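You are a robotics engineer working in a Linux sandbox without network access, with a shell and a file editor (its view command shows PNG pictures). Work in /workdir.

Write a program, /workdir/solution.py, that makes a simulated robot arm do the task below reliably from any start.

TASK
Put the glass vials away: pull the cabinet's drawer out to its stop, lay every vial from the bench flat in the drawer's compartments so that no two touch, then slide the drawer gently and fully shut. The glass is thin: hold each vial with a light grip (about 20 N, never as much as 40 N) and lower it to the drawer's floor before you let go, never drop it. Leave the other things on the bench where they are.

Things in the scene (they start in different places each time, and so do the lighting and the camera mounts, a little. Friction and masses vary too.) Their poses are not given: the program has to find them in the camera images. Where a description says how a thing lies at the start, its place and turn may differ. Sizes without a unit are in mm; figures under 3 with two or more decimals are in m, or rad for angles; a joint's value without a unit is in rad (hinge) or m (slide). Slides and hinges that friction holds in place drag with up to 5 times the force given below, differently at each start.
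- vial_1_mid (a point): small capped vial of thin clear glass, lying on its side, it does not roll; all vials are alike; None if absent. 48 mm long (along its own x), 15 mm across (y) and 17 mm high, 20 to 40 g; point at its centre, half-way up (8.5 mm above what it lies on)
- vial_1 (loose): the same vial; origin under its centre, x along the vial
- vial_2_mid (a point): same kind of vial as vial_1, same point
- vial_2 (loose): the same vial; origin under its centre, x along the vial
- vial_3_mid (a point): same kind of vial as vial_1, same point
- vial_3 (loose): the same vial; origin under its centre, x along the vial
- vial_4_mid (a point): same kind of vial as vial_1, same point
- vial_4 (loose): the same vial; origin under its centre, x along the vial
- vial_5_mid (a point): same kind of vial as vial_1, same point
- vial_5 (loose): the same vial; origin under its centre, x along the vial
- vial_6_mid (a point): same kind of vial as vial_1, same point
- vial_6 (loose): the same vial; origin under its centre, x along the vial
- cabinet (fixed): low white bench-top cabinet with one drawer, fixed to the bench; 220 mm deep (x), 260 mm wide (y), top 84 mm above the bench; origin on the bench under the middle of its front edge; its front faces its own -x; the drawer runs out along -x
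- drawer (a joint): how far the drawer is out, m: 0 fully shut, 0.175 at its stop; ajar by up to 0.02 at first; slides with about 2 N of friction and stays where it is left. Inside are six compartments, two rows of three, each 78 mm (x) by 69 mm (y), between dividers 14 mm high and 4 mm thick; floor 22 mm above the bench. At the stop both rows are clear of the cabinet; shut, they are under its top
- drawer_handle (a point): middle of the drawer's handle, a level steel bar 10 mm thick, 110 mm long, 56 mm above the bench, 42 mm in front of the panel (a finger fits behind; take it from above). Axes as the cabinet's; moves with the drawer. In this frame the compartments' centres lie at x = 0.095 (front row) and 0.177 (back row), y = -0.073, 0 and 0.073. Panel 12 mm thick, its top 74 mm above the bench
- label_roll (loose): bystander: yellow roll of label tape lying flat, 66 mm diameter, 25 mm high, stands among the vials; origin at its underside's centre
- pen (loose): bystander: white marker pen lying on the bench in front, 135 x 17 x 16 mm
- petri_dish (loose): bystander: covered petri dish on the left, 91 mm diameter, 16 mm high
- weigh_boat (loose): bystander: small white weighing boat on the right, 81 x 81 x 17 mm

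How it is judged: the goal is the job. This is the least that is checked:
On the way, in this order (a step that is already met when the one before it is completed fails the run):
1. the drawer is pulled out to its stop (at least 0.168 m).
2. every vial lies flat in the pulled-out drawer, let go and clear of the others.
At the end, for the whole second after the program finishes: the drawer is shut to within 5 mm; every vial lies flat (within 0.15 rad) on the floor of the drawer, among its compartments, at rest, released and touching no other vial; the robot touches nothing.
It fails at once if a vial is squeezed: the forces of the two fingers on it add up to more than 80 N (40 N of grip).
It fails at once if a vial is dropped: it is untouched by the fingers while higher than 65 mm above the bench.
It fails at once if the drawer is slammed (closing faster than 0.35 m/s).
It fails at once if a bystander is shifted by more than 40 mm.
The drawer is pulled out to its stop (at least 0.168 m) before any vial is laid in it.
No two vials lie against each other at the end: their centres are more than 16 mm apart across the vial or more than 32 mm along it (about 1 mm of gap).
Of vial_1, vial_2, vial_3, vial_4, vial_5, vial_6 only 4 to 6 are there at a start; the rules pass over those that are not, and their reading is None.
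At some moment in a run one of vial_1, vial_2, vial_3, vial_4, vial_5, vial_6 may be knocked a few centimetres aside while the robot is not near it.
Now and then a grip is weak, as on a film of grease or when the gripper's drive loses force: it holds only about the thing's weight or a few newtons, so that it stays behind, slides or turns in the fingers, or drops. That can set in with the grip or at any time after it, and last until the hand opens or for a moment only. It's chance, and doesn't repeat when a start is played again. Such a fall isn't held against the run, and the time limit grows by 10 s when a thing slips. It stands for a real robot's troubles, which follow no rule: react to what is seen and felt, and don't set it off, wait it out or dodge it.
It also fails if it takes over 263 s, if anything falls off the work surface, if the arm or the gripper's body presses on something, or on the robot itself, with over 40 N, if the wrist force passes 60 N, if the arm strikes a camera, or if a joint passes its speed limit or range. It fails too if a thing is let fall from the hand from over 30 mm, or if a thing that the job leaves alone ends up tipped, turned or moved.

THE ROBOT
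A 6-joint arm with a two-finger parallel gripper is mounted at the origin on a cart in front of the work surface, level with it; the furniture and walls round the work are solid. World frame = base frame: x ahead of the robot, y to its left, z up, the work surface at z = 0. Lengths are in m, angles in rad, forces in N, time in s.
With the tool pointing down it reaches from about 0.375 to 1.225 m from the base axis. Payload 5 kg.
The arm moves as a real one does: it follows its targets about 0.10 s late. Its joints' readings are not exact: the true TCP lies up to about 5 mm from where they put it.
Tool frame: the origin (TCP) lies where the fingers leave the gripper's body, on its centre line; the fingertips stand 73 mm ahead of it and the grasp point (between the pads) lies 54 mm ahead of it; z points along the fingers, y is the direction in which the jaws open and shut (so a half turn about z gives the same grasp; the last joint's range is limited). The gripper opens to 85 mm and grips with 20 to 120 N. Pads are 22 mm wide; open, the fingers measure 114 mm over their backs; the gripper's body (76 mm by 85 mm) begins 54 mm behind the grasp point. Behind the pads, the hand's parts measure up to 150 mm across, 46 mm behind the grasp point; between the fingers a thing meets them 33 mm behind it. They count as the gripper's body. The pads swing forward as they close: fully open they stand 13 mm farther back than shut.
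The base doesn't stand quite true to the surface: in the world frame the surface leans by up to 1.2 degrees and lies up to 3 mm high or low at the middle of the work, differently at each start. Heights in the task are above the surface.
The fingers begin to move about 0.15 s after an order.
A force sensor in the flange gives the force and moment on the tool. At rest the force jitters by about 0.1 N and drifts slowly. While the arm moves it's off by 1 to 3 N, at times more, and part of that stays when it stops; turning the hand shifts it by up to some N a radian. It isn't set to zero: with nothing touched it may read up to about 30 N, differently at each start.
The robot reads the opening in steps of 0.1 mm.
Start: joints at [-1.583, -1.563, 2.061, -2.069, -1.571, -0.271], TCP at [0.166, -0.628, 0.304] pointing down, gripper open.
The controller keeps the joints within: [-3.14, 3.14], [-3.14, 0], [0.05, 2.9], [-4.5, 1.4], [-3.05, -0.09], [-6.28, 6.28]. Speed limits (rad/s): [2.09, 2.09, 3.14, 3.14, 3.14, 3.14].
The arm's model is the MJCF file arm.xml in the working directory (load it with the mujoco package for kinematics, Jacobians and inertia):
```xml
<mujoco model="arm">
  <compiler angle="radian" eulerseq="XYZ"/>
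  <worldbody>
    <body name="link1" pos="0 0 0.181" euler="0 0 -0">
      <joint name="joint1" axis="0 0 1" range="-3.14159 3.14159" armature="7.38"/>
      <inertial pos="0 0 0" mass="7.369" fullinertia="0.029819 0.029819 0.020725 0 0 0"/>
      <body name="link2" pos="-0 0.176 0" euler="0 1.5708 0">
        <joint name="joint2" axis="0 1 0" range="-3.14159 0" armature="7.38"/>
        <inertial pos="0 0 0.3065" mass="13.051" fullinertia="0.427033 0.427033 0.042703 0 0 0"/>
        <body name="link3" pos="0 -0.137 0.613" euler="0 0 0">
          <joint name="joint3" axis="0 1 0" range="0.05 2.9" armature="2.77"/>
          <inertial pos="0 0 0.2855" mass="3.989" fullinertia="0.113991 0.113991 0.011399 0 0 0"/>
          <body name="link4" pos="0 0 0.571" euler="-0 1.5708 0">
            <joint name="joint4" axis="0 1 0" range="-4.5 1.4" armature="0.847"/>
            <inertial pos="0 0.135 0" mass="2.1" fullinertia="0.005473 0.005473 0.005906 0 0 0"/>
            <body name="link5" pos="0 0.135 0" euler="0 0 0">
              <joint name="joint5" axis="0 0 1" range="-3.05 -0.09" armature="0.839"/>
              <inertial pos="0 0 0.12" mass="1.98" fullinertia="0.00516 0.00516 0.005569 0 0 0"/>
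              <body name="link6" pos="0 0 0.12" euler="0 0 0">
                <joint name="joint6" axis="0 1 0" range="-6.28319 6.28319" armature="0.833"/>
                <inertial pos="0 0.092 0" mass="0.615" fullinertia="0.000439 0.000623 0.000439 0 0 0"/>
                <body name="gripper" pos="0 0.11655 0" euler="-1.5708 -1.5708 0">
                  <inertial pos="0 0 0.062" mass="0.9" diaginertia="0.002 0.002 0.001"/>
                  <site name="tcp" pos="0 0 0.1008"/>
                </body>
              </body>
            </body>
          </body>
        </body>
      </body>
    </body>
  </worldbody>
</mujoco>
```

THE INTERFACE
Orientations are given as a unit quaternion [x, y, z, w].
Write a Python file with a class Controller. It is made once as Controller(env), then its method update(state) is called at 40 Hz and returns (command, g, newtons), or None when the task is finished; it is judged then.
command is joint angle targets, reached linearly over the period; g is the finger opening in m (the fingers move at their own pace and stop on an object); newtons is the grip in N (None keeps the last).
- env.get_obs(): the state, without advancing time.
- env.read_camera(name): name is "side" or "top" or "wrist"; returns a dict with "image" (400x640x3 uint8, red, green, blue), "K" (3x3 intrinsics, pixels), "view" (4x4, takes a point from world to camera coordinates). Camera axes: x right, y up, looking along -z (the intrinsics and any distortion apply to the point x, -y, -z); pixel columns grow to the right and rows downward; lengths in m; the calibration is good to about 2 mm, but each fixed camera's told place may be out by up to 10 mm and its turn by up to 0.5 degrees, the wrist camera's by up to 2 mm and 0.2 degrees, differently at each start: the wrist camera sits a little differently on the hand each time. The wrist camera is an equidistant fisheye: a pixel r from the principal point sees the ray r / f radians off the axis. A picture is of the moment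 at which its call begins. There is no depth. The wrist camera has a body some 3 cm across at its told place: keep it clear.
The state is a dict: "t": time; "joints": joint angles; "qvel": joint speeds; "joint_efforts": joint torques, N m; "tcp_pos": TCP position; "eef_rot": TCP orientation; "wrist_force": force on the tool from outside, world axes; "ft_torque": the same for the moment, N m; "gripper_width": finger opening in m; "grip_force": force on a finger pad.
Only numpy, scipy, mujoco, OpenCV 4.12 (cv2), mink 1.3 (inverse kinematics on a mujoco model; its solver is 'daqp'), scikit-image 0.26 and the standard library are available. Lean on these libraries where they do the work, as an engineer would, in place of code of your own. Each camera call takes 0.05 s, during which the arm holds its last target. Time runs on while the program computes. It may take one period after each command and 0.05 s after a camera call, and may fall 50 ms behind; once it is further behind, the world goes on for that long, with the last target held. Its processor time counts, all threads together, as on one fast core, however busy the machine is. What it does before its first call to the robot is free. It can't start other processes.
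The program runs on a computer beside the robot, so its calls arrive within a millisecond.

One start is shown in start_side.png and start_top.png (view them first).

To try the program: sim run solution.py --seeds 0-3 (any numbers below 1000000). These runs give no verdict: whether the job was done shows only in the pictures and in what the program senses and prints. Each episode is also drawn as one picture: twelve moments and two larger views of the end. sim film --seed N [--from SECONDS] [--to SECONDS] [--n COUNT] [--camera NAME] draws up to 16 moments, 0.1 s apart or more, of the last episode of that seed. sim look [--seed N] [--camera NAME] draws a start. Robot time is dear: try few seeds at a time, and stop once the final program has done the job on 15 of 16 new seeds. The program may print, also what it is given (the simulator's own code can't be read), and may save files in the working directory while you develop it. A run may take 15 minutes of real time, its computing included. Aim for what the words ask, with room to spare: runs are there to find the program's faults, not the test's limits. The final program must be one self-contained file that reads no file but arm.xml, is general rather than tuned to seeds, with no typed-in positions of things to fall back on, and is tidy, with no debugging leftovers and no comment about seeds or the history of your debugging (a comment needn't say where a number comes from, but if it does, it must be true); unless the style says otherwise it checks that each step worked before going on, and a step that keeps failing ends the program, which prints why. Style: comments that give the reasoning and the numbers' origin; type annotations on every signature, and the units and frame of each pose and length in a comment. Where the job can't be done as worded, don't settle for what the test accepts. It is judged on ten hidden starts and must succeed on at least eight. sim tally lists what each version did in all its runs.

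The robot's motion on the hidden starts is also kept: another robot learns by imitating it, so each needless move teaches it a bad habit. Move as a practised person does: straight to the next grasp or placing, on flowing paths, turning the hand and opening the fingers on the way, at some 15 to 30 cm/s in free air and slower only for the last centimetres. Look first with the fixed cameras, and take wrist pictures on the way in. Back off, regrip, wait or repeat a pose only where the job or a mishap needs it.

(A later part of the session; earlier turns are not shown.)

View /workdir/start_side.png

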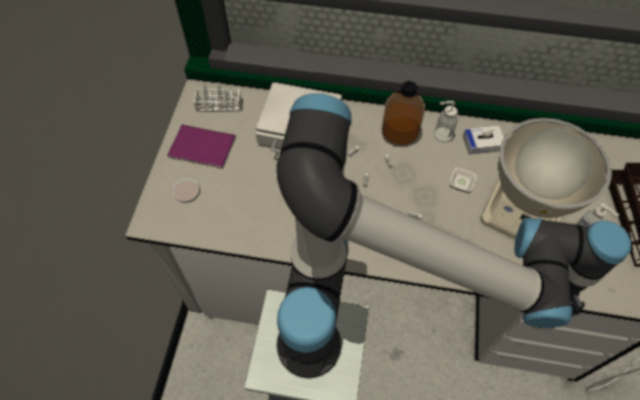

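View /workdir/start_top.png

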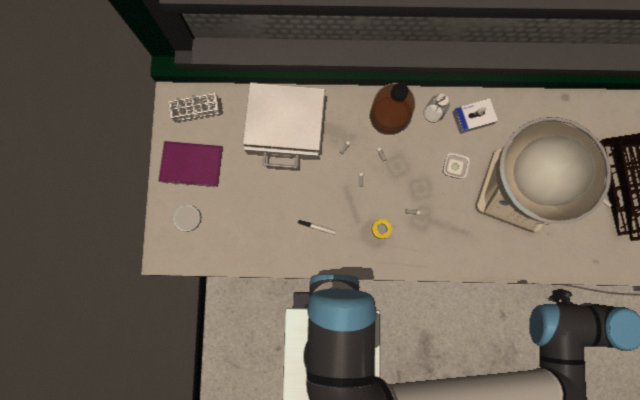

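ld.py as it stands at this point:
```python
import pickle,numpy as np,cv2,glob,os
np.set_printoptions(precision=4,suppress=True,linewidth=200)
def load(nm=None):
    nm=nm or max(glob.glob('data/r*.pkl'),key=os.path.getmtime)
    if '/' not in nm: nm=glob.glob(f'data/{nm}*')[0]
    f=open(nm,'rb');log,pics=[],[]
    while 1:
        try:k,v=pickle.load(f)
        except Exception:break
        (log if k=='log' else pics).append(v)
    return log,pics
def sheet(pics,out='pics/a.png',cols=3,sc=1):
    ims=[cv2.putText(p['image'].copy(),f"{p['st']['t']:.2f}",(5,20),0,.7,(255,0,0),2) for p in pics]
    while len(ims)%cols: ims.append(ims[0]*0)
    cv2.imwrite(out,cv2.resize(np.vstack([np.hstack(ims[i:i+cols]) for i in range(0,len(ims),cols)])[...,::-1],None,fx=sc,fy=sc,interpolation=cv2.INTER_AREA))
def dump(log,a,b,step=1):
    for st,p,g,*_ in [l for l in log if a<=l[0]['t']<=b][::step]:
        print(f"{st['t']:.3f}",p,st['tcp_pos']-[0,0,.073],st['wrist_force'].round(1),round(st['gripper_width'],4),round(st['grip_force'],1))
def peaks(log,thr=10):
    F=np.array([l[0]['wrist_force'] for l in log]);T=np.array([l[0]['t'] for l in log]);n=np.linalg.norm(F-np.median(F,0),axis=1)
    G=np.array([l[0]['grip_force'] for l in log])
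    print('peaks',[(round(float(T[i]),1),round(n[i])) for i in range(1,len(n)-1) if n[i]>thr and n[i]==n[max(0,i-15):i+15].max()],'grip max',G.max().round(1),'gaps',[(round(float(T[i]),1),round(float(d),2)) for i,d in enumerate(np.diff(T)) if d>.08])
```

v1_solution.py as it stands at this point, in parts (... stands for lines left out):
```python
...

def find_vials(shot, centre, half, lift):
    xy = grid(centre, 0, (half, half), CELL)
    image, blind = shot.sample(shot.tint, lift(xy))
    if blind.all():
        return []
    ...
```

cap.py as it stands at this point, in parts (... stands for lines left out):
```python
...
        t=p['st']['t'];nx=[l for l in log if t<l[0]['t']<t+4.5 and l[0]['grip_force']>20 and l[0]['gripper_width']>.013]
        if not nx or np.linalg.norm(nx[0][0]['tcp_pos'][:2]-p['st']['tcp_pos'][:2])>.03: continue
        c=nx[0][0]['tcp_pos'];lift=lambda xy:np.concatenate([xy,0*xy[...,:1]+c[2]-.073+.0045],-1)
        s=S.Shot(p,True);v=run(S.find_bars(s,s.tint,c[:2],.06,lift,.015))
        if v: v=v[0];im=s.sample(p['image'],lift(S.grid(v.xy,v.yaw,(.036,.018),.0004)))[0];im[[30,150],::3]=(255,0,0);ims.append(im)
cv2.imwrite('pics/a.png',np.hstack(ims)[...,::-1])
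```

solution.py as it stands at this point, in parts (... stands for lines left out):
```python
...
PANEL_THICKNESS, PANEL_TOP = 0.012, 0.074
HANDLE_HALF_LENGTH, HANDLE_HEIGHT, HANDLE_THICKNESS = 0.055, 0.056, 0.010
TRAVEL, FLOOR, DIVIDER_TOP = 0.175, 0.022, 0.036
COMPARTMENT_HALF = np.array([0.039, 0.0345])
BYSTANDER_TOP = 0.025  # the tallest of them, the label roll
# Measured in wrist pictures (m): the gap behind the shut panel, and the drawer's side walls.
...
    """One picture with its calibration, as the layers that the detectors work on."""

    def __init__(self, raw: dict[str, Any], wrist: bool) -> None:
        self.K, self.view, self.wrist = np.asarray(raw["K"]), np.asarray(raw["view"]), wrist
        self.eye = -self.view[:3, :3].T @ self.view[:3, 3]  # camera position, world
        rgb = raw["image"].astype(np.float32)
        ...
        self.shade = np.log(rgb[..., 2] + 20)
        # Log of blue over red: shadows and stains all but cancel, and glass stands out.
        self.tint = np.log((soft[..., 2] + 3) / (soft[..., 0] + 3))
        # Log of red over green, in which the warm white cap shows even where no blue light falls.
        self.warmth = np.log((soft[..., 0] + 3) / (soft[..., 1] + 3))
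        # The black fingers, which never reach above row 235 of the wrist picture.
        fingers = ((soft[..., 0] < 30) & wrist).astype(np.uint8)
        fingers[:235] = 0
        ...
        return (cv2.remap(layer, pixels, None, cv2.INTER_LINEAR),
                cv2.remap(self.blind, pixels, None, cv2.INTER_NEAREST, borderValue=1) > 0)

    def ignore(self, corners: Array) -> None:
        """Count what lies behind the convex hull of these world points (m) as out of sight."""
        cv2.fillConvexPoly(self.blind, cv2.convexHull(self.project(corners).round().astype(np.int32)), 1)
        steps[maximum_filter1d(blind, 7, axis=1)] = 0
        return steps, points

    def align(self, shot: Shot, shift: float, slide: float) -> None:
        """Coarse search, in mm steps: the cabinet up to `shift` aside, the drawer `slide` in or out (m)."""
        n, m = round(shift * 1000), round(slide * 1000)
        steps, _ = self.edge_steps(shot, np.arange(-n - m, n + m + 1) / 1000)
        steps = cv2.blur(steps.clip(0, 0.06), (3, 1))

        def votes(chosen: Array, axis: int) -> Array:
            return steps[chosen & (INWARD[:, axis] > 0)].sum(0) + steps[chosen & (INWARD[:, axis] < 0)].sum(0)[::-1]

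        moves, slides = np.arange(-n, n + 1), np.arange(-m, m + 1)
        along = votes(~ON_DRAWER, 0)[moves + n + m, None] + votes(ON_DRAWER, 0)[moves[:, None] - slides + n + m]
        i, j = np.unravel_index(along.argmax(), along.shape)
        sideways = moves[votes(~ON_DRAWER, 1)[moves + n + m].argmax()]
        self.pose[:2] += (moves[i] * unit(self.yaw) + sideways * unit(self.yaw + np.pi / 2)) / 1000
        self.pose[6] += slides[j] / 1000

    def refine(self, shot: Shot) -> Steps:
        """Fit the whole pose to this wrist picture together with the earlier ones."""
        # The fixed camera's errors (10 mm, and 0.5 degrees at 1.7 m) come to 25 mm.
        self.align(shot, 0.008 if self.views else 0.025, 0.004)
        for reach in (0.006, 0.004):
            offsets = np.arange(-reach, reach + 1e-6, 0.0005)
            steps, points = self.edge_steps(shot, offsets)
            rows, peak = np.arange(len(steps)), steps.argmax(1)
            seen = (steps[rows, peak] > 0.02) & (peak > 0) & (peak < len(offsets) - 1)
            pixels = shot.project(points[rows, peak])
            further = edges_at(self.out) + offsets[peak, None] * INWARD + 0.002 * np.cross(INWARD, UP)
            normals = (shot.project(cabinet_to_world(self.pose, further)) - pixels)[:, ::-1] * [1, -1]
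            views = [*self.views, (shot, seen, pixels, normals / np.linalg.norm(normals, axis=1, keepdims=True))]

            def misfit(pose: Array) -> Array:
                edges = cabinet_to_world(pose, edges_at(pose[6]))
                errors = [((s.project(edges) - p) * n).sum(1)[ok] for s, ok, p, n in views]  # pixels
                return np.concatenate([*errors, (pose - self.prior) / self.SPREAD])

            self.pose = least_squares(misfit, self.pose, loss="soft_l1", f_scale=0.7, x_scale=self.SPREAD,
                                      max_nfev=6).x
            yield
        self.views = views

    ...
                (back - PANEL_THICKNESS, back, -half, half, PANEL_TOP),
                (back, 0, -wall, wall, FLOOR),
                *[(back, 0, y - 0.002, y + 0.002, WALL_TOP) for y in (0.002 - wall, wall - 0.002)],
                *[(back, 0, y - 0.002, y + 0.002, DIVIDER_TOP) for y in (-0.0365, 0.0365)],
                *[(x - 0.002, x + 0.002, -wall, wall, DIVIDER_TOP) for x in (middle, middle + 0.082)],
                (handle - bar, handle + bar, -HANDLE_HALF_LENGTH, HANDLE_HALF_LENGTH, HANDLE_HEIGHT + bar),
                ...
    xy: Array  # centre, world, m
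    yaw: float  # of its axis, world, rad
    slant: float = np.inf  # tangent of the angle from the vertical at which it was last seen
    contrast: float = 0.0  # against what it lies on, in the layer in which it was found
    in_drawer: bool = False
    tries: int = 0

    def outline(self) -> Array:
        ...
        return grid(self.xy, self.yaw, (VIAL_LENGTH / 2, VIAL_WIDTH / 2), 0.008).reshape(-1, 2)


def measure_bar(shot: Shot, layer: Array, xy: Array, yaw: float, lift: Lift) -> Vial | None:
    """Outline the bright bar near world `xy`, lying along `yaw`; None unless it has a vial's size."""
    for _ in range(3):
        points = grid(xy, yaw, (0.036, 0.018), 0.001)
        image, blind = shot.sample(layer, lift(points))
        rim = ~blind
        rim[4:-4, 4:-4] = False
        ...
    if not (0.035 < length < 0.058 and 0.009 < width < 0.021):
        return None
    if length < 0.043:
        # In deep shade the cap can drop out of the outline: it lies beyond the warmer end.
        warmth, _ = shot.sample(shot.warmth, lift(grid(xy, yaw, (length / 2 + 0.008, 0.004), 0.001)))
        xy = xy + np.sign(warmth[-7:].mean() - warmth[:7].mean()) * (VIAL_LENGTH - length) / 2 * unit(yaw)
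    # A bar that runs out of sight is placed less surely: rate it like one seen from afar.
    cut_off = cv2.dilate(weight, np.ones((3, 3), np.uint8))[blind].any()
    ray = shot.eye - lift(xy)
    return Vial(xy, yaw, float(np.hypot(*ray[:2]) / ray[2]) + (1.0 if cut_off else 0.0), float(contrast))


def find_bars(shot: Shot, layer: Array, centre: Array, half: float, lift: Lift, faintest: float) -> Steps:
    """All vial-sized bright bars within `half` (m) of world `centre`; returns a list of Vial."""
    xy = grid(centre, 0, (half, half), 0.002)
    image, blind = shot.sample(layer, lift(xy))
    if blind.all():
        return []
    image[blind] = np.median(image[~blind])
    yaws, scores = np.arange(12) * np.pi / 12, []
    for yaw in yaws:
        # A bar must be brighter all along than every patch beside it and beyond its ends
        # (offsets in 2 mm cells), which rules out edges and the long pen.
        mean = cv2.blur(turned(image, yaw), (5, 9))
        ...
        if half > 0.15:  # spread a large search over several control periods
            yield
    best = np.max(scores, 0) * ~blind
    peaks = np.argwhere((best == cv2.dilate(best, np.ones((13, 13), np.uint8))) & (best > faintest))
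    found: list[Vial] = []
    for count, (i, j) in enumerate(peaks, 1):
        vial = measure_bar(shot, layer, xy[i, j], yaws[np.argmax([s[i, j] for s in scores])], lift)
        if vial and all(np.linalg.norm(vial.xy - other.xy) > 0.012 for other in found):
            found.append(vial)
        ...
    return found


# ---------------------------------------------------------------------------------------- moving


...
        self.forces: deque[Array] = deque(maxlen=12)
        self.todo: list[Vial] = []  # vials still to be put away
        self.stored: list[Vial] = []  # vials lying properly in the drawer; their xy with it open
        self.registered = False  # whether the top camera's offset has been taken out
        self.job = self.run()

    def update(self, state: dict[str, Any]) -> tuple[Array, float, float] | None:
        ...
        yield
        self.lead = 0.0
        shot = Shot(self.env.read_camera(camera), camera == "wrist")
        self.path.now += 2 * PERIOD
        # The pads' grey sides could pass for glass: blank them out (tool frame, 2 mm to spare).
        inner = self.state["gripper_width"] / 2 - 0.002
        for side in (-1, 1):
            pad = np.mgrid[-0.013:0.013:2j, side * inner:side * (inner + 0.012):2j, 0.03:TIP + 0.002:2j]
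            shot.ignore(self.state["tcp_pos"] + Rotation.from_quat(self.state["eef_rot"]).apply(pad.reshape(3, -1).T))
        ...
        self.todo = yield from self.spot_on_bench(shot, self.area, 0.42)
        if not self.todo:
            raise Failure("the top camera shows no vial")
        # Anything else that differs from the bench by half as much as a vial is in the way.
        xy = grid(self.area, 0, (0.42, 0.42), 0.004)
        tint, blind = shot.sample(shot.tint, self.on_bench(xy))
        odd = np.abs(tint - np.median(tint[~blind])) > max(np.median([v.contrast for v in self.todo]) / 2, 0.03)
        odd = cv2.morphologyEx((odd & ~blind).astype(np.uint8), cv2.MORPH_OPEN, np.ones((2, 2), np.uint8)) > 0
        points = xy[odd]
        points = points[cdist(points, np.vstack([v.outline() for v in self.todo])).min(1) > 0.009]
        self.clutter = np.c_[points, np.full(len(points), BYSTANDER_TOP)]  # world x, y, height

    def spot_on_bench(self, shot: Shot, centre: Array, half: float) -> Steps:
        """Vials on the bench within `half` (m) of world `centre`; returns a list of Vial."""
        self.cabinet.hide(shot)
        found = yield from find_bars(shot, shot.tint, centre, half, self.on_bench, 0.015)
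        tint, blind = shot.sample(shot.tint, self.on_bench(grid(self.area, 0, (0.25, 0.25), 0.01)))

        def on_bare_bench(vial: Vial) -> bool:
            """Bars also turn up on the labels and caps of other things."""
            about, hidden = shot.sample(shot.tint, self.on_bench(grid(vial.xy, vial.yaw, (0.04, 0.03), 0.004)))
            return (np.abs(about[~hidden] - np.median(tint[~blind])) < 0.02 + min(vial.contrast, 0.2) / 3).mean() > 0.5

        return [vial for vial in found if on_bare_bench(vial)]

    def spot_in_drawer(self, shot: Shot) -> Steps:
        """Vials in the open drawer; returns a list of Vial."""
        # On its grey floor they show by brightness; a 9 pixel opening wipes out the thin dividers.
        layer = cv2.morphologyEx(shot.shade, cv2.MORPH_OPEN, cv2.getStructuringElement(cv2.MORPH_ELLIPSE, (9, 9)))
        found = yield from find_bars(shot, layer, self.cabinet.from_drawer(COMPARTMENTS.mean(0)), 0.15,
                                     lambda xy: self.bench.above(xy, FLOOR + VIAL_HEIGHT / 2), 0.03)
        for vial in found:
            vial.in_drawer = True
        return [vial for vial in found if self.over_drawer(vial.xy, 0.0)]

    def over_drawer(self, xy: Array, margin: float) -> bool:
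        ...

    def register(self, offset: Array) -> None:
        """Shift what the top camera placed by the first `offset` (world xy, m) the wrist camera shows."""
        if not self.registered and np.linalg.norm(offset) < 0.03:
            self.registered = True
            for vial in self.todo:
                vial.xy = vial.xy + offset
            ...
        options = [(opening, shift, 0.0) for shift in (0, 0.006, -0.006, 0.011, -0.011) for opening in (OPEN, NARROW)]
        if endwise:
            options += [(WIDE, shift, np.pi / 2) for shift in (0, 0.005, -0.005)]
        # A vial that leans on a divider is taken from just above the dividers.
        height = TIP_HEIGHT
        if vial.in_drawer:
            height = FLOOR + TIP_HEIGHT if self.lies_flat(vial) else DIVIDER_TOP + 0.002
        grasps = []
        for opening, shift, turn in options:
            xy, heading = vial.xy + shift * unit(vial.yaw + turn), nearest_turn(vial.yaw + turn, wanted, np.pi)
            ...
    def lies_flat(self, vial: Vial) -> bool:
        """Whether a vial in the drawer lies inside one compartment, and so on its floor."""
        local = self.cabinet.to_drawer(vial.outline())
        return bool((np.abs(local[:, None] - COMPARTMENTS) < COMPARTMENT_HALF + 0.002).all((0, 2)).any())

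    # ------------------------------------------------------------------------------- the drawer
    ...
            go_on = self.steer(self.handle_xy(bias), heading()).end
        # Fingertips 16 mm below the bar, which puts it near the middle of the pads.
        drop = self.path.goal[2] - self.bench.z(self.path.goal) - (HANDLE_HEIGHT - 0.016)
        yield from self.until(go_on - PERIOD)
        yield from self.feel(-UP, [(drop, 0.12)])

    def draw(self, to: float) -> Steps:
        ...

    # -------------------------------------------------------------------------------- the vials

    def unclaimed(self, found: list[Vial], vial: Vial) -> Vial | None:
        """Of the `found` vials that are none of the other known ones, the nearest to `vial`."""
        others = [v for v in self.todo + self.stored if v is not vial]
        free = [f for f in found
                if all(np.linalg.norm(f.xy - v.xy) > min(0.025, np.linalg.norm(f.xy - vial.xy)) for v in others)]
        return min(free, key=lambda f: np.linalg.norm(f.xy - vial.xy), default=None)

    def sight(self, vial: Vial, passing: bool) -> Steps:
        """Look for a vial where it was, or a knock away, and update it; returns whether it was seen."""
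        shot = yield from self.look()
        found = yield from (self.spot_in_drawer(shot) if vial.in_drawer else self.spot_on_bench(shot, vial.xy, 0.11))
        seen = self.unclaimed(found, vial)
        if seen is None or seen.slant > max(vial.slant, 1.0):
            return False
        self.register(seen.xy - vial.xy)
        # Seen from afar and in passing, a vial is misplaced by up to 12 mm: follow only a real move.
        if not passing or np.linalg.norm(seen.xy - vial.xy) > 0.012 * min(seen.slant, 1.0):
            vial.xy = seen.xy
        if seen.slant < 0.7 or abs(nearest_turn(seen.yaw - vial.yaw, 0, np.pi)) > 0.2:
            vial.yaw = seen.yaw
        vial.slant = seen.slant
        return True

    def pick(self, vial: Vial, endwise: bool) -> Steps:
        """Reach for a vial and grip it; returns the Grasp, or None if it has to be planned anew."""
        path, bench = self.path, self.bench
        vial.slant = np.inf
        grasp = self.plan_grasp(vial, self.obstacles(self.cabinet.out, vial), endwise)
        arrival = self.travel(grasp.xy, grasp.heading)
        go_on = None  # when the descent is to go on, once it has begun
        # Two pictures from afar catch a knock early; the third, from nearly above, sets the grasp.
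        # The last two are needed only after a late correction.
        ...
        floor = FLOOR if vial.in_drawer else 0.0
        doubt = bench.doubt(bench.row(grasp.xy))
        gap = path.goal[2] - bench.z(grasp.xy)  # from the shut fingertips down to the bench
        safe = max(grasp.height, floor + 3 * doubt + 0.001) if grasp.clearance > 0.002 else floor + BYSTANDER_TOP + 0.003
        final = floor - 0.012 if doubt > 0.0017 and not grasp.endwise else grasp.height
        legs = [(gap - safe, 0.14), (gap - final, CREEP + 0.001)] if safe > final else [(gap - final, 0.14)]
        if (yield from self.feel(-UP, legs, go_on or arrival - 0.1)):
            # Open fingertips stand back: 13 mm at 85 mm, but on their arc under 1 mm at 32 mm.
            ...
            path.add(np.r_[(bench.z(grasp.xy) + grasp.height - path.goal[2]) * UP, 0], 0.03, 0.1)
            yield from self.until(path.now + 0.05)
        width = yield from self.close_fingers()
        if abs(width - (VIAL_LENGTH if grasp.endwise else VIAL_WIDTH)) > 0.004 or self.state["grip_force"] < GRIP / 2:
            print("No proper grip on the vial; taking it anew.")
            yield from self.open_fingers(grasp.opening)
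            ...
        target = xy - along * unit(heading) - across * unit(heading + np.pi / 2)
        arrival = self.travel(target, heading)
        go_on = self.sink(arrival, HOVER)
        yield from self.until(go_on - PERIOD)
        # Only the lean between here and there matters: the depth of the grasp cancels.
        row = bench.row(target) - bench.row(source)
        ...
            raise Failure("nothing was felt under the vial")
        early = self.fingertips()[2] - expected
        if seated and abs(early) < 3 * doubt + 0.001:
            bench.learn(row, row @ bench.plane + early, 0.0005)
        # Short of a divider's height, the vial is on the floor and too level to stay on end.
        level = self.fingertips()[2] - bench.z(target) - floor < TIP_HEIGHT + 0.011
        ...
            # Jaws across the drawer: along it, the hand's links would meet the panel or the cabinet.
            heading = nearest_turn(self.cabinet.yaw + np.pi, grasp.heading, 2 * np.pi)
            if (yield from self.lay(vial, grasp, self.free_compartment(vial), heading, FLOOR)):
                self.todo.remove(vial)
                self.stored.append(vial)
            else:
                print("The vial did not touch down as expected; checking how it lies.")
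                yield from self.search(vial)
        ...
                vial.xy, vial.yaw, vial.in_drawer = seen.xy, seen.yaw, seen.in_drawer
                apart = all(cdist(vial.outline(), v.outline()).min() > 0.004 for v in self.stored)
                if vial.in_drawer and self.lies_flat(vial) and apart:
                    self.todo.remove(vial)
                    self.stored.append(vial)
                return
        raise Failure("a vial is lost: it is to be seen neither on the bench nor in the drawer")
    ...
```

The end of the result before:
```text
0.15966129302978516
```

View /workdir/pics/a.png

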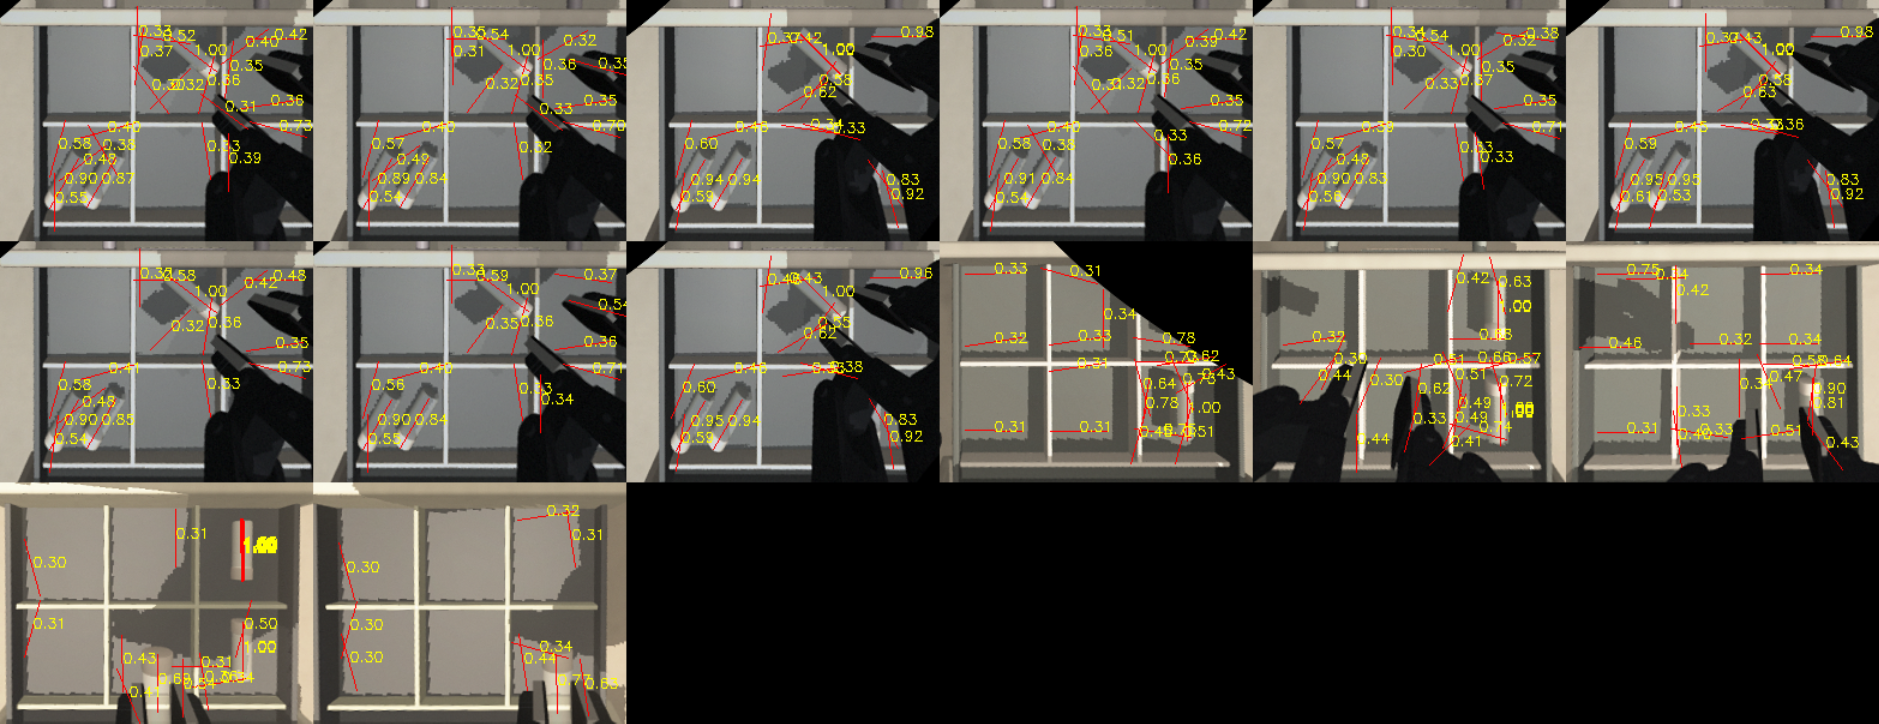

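```bash
cd /workdir; python - <<'E'
s=open('solution.py').read()
def rep(a,b):
    global s
    assert s.count(a)==1,(s.count(a),a)
    s=s.replace(a,b)
def between(a,b,new):
    global s
    i=s.index(a);j=s.index(b,i);s=s[:i]+new+s[j:]
between("        # Log of red over green","        # The black fingers","")
between("        # In deep shade the cap","    # A bar that runs out",'''        # In deep shade the cap can drop out of the outline. It lies beyond the end that is
        # brighter than the bench on either side of it.
        shade, _ = shot.sample(shot.shade, lift(grid(xy, yaw, (length / 2 + 0.008, 0.014), 0.001)))
        first, last = (end[:, 10:-10].mean() - max(end[:, :3].mean(), end[:, -3:].mean())
                       for end in (shade[:6], shade[-6:]))
        xy = xy + np.sign(last - first) * (VIAL_LENGTH - length) / 2 * unit(yaw)
''')
# bench detector works on the tint layer only
rep("def measure_bar(shot: Shot, layer: Array, xy","def measure_bar(shot: Shot, xy")
rep("image, blind = shot.sample(layer, lift(points))","image, blind = shot.sample(shot.tint, lift(points))")
rep('"""Outline the bright bar near','"""Outline the bluish bar near')
rep("def find_bars(shot: Shot, layer: Array, centre: Array, half: float, lift: Lift, faintest: float)","def find_on_bench(shot: Shot, centre: Array, half: float, lift: Lift)")
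rep("All vial-sized bright bars","All vial-sized bluish bars")
rep("image, blind = shot.sample(layer, lift(xy))","image, blind = shot.sample(shot.tint, lift(xy))")
rep("must be brighter all along","must be bluer all along")
rep("& (best > faintest))","& (best > 0.015))  # vials: 0.03 and up")
rep("measure_bar(shot, layer, xy[i, j]","measure_bar(shot, xy[i, j]")
rep("find_bars(shot, shot.tint, centre, half, self.on_bench, 0.015)","find_on_bench(shot, centre, half, self.on_bench)")
rep('''    cut_off = cv2.dilate(weight, np.ones((3, 3), np.uint8))[blind].any()
    ray = shot.eye - lift(xy)
    return Vial(xy, yaw, float(np.hypot(*ray[:2]) / ray[2]) + (1.0 if cut_off else 0.0), float(contrast))''','''    cut_off = bool(cv2.dilate(weight, np.ones((3, 3), np.uint8))[blind].any())
    return Vial(xy, yaw, shot.slant(lift(xy)), float(contrast), cut_off)''')
rep("    # A bar that runs out of sight is placed less surely: rate it like one seen from afar.\n","")
rep('''    in_drawer: bool = False
''','''    cut_off: bool = False  # whether it ran out of sight, so that it may be part of something longer
    in_drawer: bool = False
''')
rep("# against what it lies on, in the layer in which it was found","# its tint against the bench's")
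rep('''    def ignore(self''','''    def slant(self, point: Array) -> float:
        """Tangent of the angle from the vertical at which a world point (m) is seen."""
        return float(np.linalg.norm((self.eye - point)[:2]) / (self.eye - point)[2])

    def ignore(self''')
rep('''# ---------------------------------------------------------------------------------------- moving''','''def find_in_drawer(shot: Shot, centre: Array, lift: Lift) -> Steps:
    """Vials within 0.15 m of world `centre` on the drawer's floor; returns a list of Vial.

    On that grey floor glass has no colour of its own, and a shadow changes the brightness more than
    a vial does. What holds is that a vial is brighter than the floor right beside it, all round.
    """
    xy = grid(centre, 0, (0.15, 0.15), 0.001)
    image, blind = shot.sample(shot.shade, lift(xy))
    disc = cv2.getStructuringElement(cv2.MORPH_ELLIPSE, (9, 9))  # wider than a divider, narrower than a vial
    image = cv2.GaussianBlur(cv2.morphologyEx(cv2.GaussianBlur(image, (0, 0), 0.7), cv2.MORPH_OPEN, disc), (0, 0), 0.7)
    in_sight = cv2.erode((~blind).astype(np.float32), np.ones((5, 5), np.uint8))
    yaws, scores = np.arange(24) * np.pi / 24, []
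    for count, yaw in enumerate(yaws, 1):
        view, seen = turned(image, yaw), turned(in_sight, yaw)
        # Any rise of 3 % per mm counts in full, so the score is the share of the outline that shows.
        along, across = ((cv2.Sobel(view, -1, *order, scale=1 / 8) / 0.03).clip(-1, 1) * seen for order in ((0, 1), (1, 0)))
        ends, sides = cv2.blur(along, (9, 1)), cv2.blur(across, (1, 19))
        parts = [np.roll(cv2.dilate(sign * ends, np.ones((5, 1), np.uint8)), 24 * sign, 0) for sign in (-1, 1)]
        for sign in (-1, 1):
            side = cv2.dilate(sign * sides, np.ones((1, 3), np.uint8))
            parts += [np.roll(side, (half, 7 * sign), (0, 1)) for half in (-9, 9)]
        scores.append(turned((np.mean(parts, 0) + np.min(parts, 0)) / 2, yaw, back=True))
        if count % 2 == 0:
            yield
    best = np.max(scores, 0)
    found: list[Vial] = []
    while best.max() > 0.8:
        # Near-perfect scores form a small plateau in place and angle: take its middle.
        peak = np.unravel_index(best.argmax(), best.shape)
        plateau = (best > best[peak] - 0.03) & (np.linalg.norm(xy - xy[peak], axis=2) < 0.008)
        weights = [(score[plateau] > best[peak] - 0.04).sum() for score in scores]
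        middle, yaw = xy[plateau].mean(0), float(np.angle(np.dot(weights, np.exp(2j * yaws)))) / 2
        found.append(Vial(middle, yaw, shot.slant(lift(middle)), in_drawer=True))
        best[(np.abs(to_frame(xy, middle, yaw)) < [0.036, 0.012]).all(2)] = 0  # no two can overlap
    return found


# ---------------------------------------------------------------------------------------- moving''')
between("        # On its grey floor they show","        return [vial for vial in found if self.over_drawer",'''        found = yield from find_in_drawer(shot, self.cabinet.from_drawer(COMPARTMENTS.mean(0)),
                                          lambda xy: self.bench.above(xy, FLOOR + VIAL_HEIGHT / 2))
''')
between("    def align(self","    def refine(",'''    def align(self, shot: Shot, shift: float, slide: float) -> None:
        """Coarse search, in mm steps: the cabinet up to `shift` aside, the drawer `slide` in or out (m)."""
        n, m = round(shift * 1000), round(slide * 1000)
        steps, _ = self.edge_steps(shot, np.arange(-n - m, n + m + 1) / 1000)
        steps = cv2.blur((steps / 0.06).clip(0, 1), (3, 1))  # a clear edge is one vote

        def votes(chosen: Array, axis: int) -> Array:
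            return steps[chosen & (INWARD[:, axis] > 0)].sum(0) + steps[chosen & (INWARD[:, axis] < 0)].sum(0)[::-1]

        moves, slides = np.arange(-n, n + 1), np.arange(-m, m + 1)
        along = votes(~ON_DRAWER, 0)[moves + n + m, None] + votes(ON_DRAWER, 0)[moves[:, None] - slides + n + m]
        across = votes(~ON_DRAWER, 1)[moves + n + m]
        # Edges that are out of sight leave only noise to vote: then nothing is moved.
        if along.max() > 12:
            i, j = np.unravel_index(along.argmax(), along.shape)
            self.pose[:2] += moves[i] / 1000 * unit(self.yaw)
            self.pose[6] += slides[j] / 1000
        if across.max() > 6:
            self.pose[:2] += moves[across.argmax()] / 1000 * unit(self.yaw + np.pi / 2)

    def sides_seen(self) -> int:
        """How many points on its left and right edges the wrist pictures have shown."""
        return sum(int(seen[INWARD[:, 1] != 0].sum()) for _, seen, _, _ in self.views)

    def centre_on_dividers(self, shot: Shot, bench: Bench) -> None:
        """Correct the sideways position, by up to 20 mm, from the bright tops of the long dividers."""
        offsets = np.arange(-25, 26) / 1000
        votes = np.zeros(len(offsets))
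        for y in (-DIVIDER_Y, DIVIDER_Y):
            xy = grid(self.from_drawer(np.array([COMPARTMENTS[:, 0].mean(), y])), self.yaw, (0.075, 0.025), 0.001)
            shade, blind = shot.sample(shot.shade, bench.above(xy, DIVIDER_TOP))
            ridge = shade - np.maximum(np.roll(shade, 4, 1), np.roll(shade, -4, 1))
            votes += ((ridge / 0.3).clip(0, 1) * ~maximum_filter1d(blind, 9, axis=1)).sum(0)
        votes = np.convolve(votes, np.ones(3) / 3, "same")[5:-5]
        if votes.max() > 40:  # mm of divider
            self.pose[:2] += offsets[5:-5][votes.argmax()] * unit(self.yaw + np.pi / 2)

''')
rep("0.008 if self.views else 0.025","0.008 if self.sides_seen() > 15 else 0.025")
rep("for y in (-0.0365, 0.0365)","for y in (-DIVIDER_Y, DIVIDER_Y)")
rep("COMPARTMENT_HALF = np","DIVIDER_Y = 0.0365  # of the two long dividers, either side of the middle\nCOMPARTMENT_HALF = np")
rep('''        yield from self.until(go_on - PERIOD)
        # Only the lean''','''        if floor and not self.stored:
            # The first time in, check on the dividers: the fingers clear them by only 8 mm.
            yield from self.until(arrival - 0.1)
            before = self.cabinet.pose[:2].copy()
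            self.cabinet.centre_on_dividers((yield from self.look()), bench)
            xy, target = (point + self.cabinet.pose[:2] - before for point in (xy, target))
            go_on = max(go_on, self.steer(target, heading).end - 0.3)
        yield from self.until(go_on - PERIOD)
        # Only the lean''')
between("    def unclaimed(","    def pick(",'''    def unclaimed(self, found: list[Vial], vial: Vial) -> Vial | None:
        """Of the `found` vials that are none of the other known ones, the nearest to `vial`."""
        free = list(found)
        for other in self.todo + self.stored:
            match = min(free, key=lambda f: np.linalg.norm(f.xy - other.xy), default=None)
            if other is not vial and match and np.linalg.norm(match.xy - other.xy) < 0.025:
                free.remove(match)
                if other.in_drawer and match.in_drawer:  # a falling vial may have nudged it
                    other.xy, other.yaw = match.xy, match.yaw
        # A bar that is partly hidden passes for the vial only right where that is expected.
        free = [f for f in free if not f.cut_off or np.linalg.norm(f.xy - vial.xy) < 0.025]
        return min(free, key=lambda f: np.linalg.norm(f.xy - vial.xy), default=None)

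    def sight(self, vial: Vial, passing: bool) -> Steps:
        """Look for a vial where it was, or a knock away, and update it; returns whether it was seen."""
        shot = yield from self.look()
        found = yield from (self.spot_in_drawer(shot) if vial.in_drawer else self.spot_on_bench(shot, vial.xy, 0.11))
        seen = self.unclaimed(found, vial)
        if seen is None:
            return False
        self.register(seen.xy - vial.xy)
        # Seen from afar and in passing, a vial is misplaced by up to 12 mm: follow only a real move.
        if not passing or np.linalg.norm(seen.xy - vial.xy) > 0.012 * min(seen.slant, 1.0):
            vial.xy = seen.xy
        if seen.slant < 0.7 or abs(nearest_turn(seen.yaw - vial.yaw, 0, np.pi)) > 0.2:
            vial.yaw = seen.yaw
        vial.slant = seen.slant
        return True

''')
between("        def on_bare_bench","    def spot_in_drawer",'''        def on_bare_bench(vial: Vial) -> bool:
            """Bars also turn up on other things: on labels and caps, and on the half-hidden pen."""
            about, hidden = shot.sample(shot.tint, self.on_bench(grid(vial.xy, vial.yaw, (0.04, 0.03), 0.004)))
            bare = np.abs(about[~hidden] - np.median(tint[~blind])) < 0.02 + min(vial.contrast, 0.2) / 3
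            covered = cdist(vial.outline(), self.clutter[:, :2]).min(1, initial=1.0) < 0.005
            return bare.mean() > 0.5 and covered.mean() < 0.4

        return [vial for vial in found if on_bare_bench(vial)]

''')
rep("/ 2, 0.03)","* 0.4, 0.02)")
rep("by half as much as a vial is","by a good part of what a vial does is")
rep('''        self.registered = False  # whether the top camera's offset has been taken out
''','''        self.clutter = np.empty((0, 3))  # points on the other things: world x, y and height, m
        self.top_offset: Array | None = None  # world xy from the top camera's picture to the wrist's, m
''')
rep("  # world x, y, height\n","\n")
rep('''        if not self.registered and np.linalg.norm(offset) < 0.03:
            self.registered = True''','''        if self.top_offset is None and np.linalg.norm(offset) < 0.03:
            self.top_offset = offset''')
rep('''        self.path.now += 2 * PERIOD
''','''        self.path.now += 2 * PERIOD
        if camera == "top" and self.top_offset is not None:
            shot.view[:3, 3] -= shot.view[:3, :2] @ self.top_offset
''')
rep('np.asarray(raw["view"]), wrist','np.array(raw["view"]), wrist')
rep("DIVIDER_TOP + 0.002\n","FLOOR + VIAL_HEIGHT + 0.0005\n")
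rep("# A vial that leans on a divider is taken from just above the dividers.","# A vial that leans on a divider is taken just above where a flat one would reach.")
rep("< COMPARTMENT_HALF + 0.002).all((0, 2))","< COMPARTMENT_HALF + 0.0015).all((0, 2))")
rep('''        if abs(width - (VIAL_LENGTH if''','''        if width < 0.005 and grasp.height > DIVIDER_TOP:  # nothing stands that high: it lies flat after all
            self.store(vial)
            return None
        if abs(width - (VIAL_LENGTH if''')
rep('''                self.todo.remove(vial)
                self.stored.append(vial)
            else:''','''                self.store(vial)
            else:''')
rep('''                    self.todo.remove(vial)
                    self.stored.append(vial)
                return''','''                    self.store(vial)
                return''')
rep('''    def unclaimed(''','''    def store(self, vial: Vial) -> None:
        self.todo.remove(vial)
        self.stored.append(vial)

    def unclaimed(''')
rep("safe = max(grasp.height, floor","safe = max(grasp.height + 0.002, floor")
rep("        legs = [(gap - safe, 0.14), (gap - final, CREEP + 0.001)] if safe > final else [(gap - final, 0.14)]","        legs = [(gap - max(safe, final + 0.002), 0.14), (gap - final, 1.5 * CREEP if final > floor else CREEP)]")
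rep("row @ bench.plane + early, 0.0005","row @ bench.plane + early, 0.0007")
open('solution.py','w').write(s)
E
cat > dv.py <<'E'
from ld import *
import solution as S,sys,time
def run(g):
    try:
        while 1: next(g)
    except StopIteration as e: return e.value
for nm in sys.argv[1:]:
    log,pics=load(nm);out=[]
    for p in pics:
        if p['name']!='wrist':continue
        pose=min(log,key=lambda l:abs(l[0]['t']-p['st']['t']))[4]
        if pose[6]<.17: continue
        s=S.Shot(p,True);c=pose[:2]-.096*S.unit(pose[3])
        if np.linalg.norm(s.eye[:2]-c)>.16: continue
        C=S.Cabinet.__new__(S.Cabinet);C.pose=pose.copy();B=S.Bench(c);B.plane[0]=pose[2]+.0045
        C.centre_on_dividers(s,B)
        t=time.time();V=run(S.find_in_drawer(s,c,lambda xy:B.above(xy,.0305)));t=time.time()-t
        V=[v for v in V if (abs(C.to_drawer(v.xy)-[.079,0])<[.082,.11]).all()]
        print(nm,round(p['st']['t'],1),round(float((C.pose[:2]-pose[:2])@S.unit(pose[3]+np.pi/2))*1e3),[(*(C.to_drawer(v.xy)*1e3).round().tolist(),round(v.yaw-float(C.yaw),2)) for v in V])
print(t)
E
sed -i 's/S.find_bars(s,s.tint,c\[:2\],.06,lift,.015)/S.find_on_bench(s,c[:2],.06,lift)/' cap.py; python cap.py; cp pics/a.png pics/b.png; python dv.py r25186 r24737 r24915_326 r24417 | head -60; python lay.py | awk '{printf "%s:%s ", $1, $0 ~ /\] [0-9] / ? substr($0, index($0,"] ")+2,1) : "?"}'
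```

View /workdir/pics/b.png

View /workdir/pics/a.png

```text
r25186 16.6 16 []
r25186 23.4 17 []
r25186 28.2 15 [(20.0, 13.0, 0.83), (118.0, 57.0, -0.05)]
r25186 29.2 16 [(118.0, 57.0, -0.04), (145.0, -81.0, 1.46)]
r25186 29.6 15 []
r25186 30.1 0 []
r25186 33.9 16 [(20.0, 12.0, 0.82), (118.0, 56.0, -0.05), (125.0, -62.0, -0.64)]
r25186 42.8 16 [(21.0, 12.0, 0.82), (118.0, 57.0, -0.03), (129.0, -94.0, -0.51), (127.0, -63.0, -0.54)]
r25186 44.0 16 [(21.0, 12.0, 0.82), (118.0, 56.0, -0.04), (127.0, -63.0, -0.55), (129.0, -94.0, -0.51)]
r25186 44.4 16 [(21.0, 13.0, 0.82), (119.0, 57.0, -0.06), (129.0, -93.0, -0.51)]
r25186 44.9 17 [(23.0, 14.0, 0.85), (131.0, -94.0, -0.51), (131.0, -63.0, -0.51)]
r25186 46.5 16 [(119.0, 57.0, -0.05), (127.0, -62.0, -0.52)]
r25186 47.9 17 [(123.0, 58.0, -0.05)]
r25186 48.2 17 [(123.0, 58.0, -0.05)]
r25186 48.7 17 [(122.0, 57.0, -0.06)]
r25186 49.1 17 [(122.0, 57.0, -0.05)]
r25186 50.5 16 [(119.0, 58.0, -0.05), (128.0, -91.0, -0.54), (127.0, -61.0, -0.53), (22.0, 16.0, 0.93)]
r25186 52.2 17 [(24.0, 14.0, 0.86), (133.0, -94.0, -0.51), (131.0, -63.0, -0.56)]
r25186 54.1 17 [(24.0, 15.0, 0.86), (134.0, -95.0, -0.51), (131.0, -63.0, -0.57)]
r25186 54.6 17 [(23.0, 14.0, 0.85), (132.0, -94.0, -0.51), (130.0, -62.0, -0.58)]
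r25186 55.1 17 [(23.0, 14.0, 0.85), (131.0, -94.0, -0.51), (131.0, -63.0, -0.53)]
r25186 57.0 17 [(24.0, 15.0, 0.86), (133.0, -95.0, -0.51), (131.0, -63.0, -0.58)]
r25186 57.5 17 [(23.0, 14.0, 0.84), (131.0, -94.0, -0.51), (130.0, -62.0, -0.51)]
r25186 57.9 17 [(23.0, 14.0, 0.85), (131.0, -94.0, -0.51), (130.0, -62.0, -0.51)]
r25186 59.9 17 [(24.0, 15.0, 0.86), (133.0, -95.0, -0.51), (131.0, -63.0, -0.58)]
r25186 60.3 17 [(23.0, 14.0, 0.84), (131.0, -94.0, -0.51), (131.0, -63.0, -0.51)]
r25186 60.8 17 [(23.0, 14.0, 0.84), (131.0, -94.0, -0.51), (131.0, -62.0, -0.53)]
r24737 17.7 -1 []
r24737 25.1 -2 []
r24737 32.7 -3 [(37.0, 77.0, 0.03), (123.0, 78.0, 0.0)]
r24737 33.1 -4 [(121.0, 79.0, 0.03), (80.0, 62.0, 1.56), (117.0, 45.0, -0.14)]
r24737 33.9 -4 [(141.0, 54.0, 1.43)]
r24737 40.8 -3 [(36.0, 78.0, 0.0), (121.0, 79.0, -0.01), (119.0, 7.0, 0.05)]
r24915_326 9.8 -1 []
r24417 16.0 -5 []
r24417 19.9 -4 [(119.0, 79.0, -0.02)]
r24417 24.4 -5 []
r24417 33.3 -5 [(35.0, 77.0, -0.0), (120.0, 77.0, -0.0)]
r24417 42.1 -4 [(38.0, 77.0, -0.0)]
0.31392455101013184
100:5 101:5 102:6 103:6 104:4 105:4 106:5 107:4 108:6 109:5 110:5 111:6 112:5 113:4 114:5 115:6 116:4 117:5 118:6 119:6 120:4 121:4 122:4 123:5 124:6 125:6 126:4 127:5 128:5 129:3 130:4 131:5 132:6 133:5 134:6 135:4 136:6 137:4 138:5 139:4
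```

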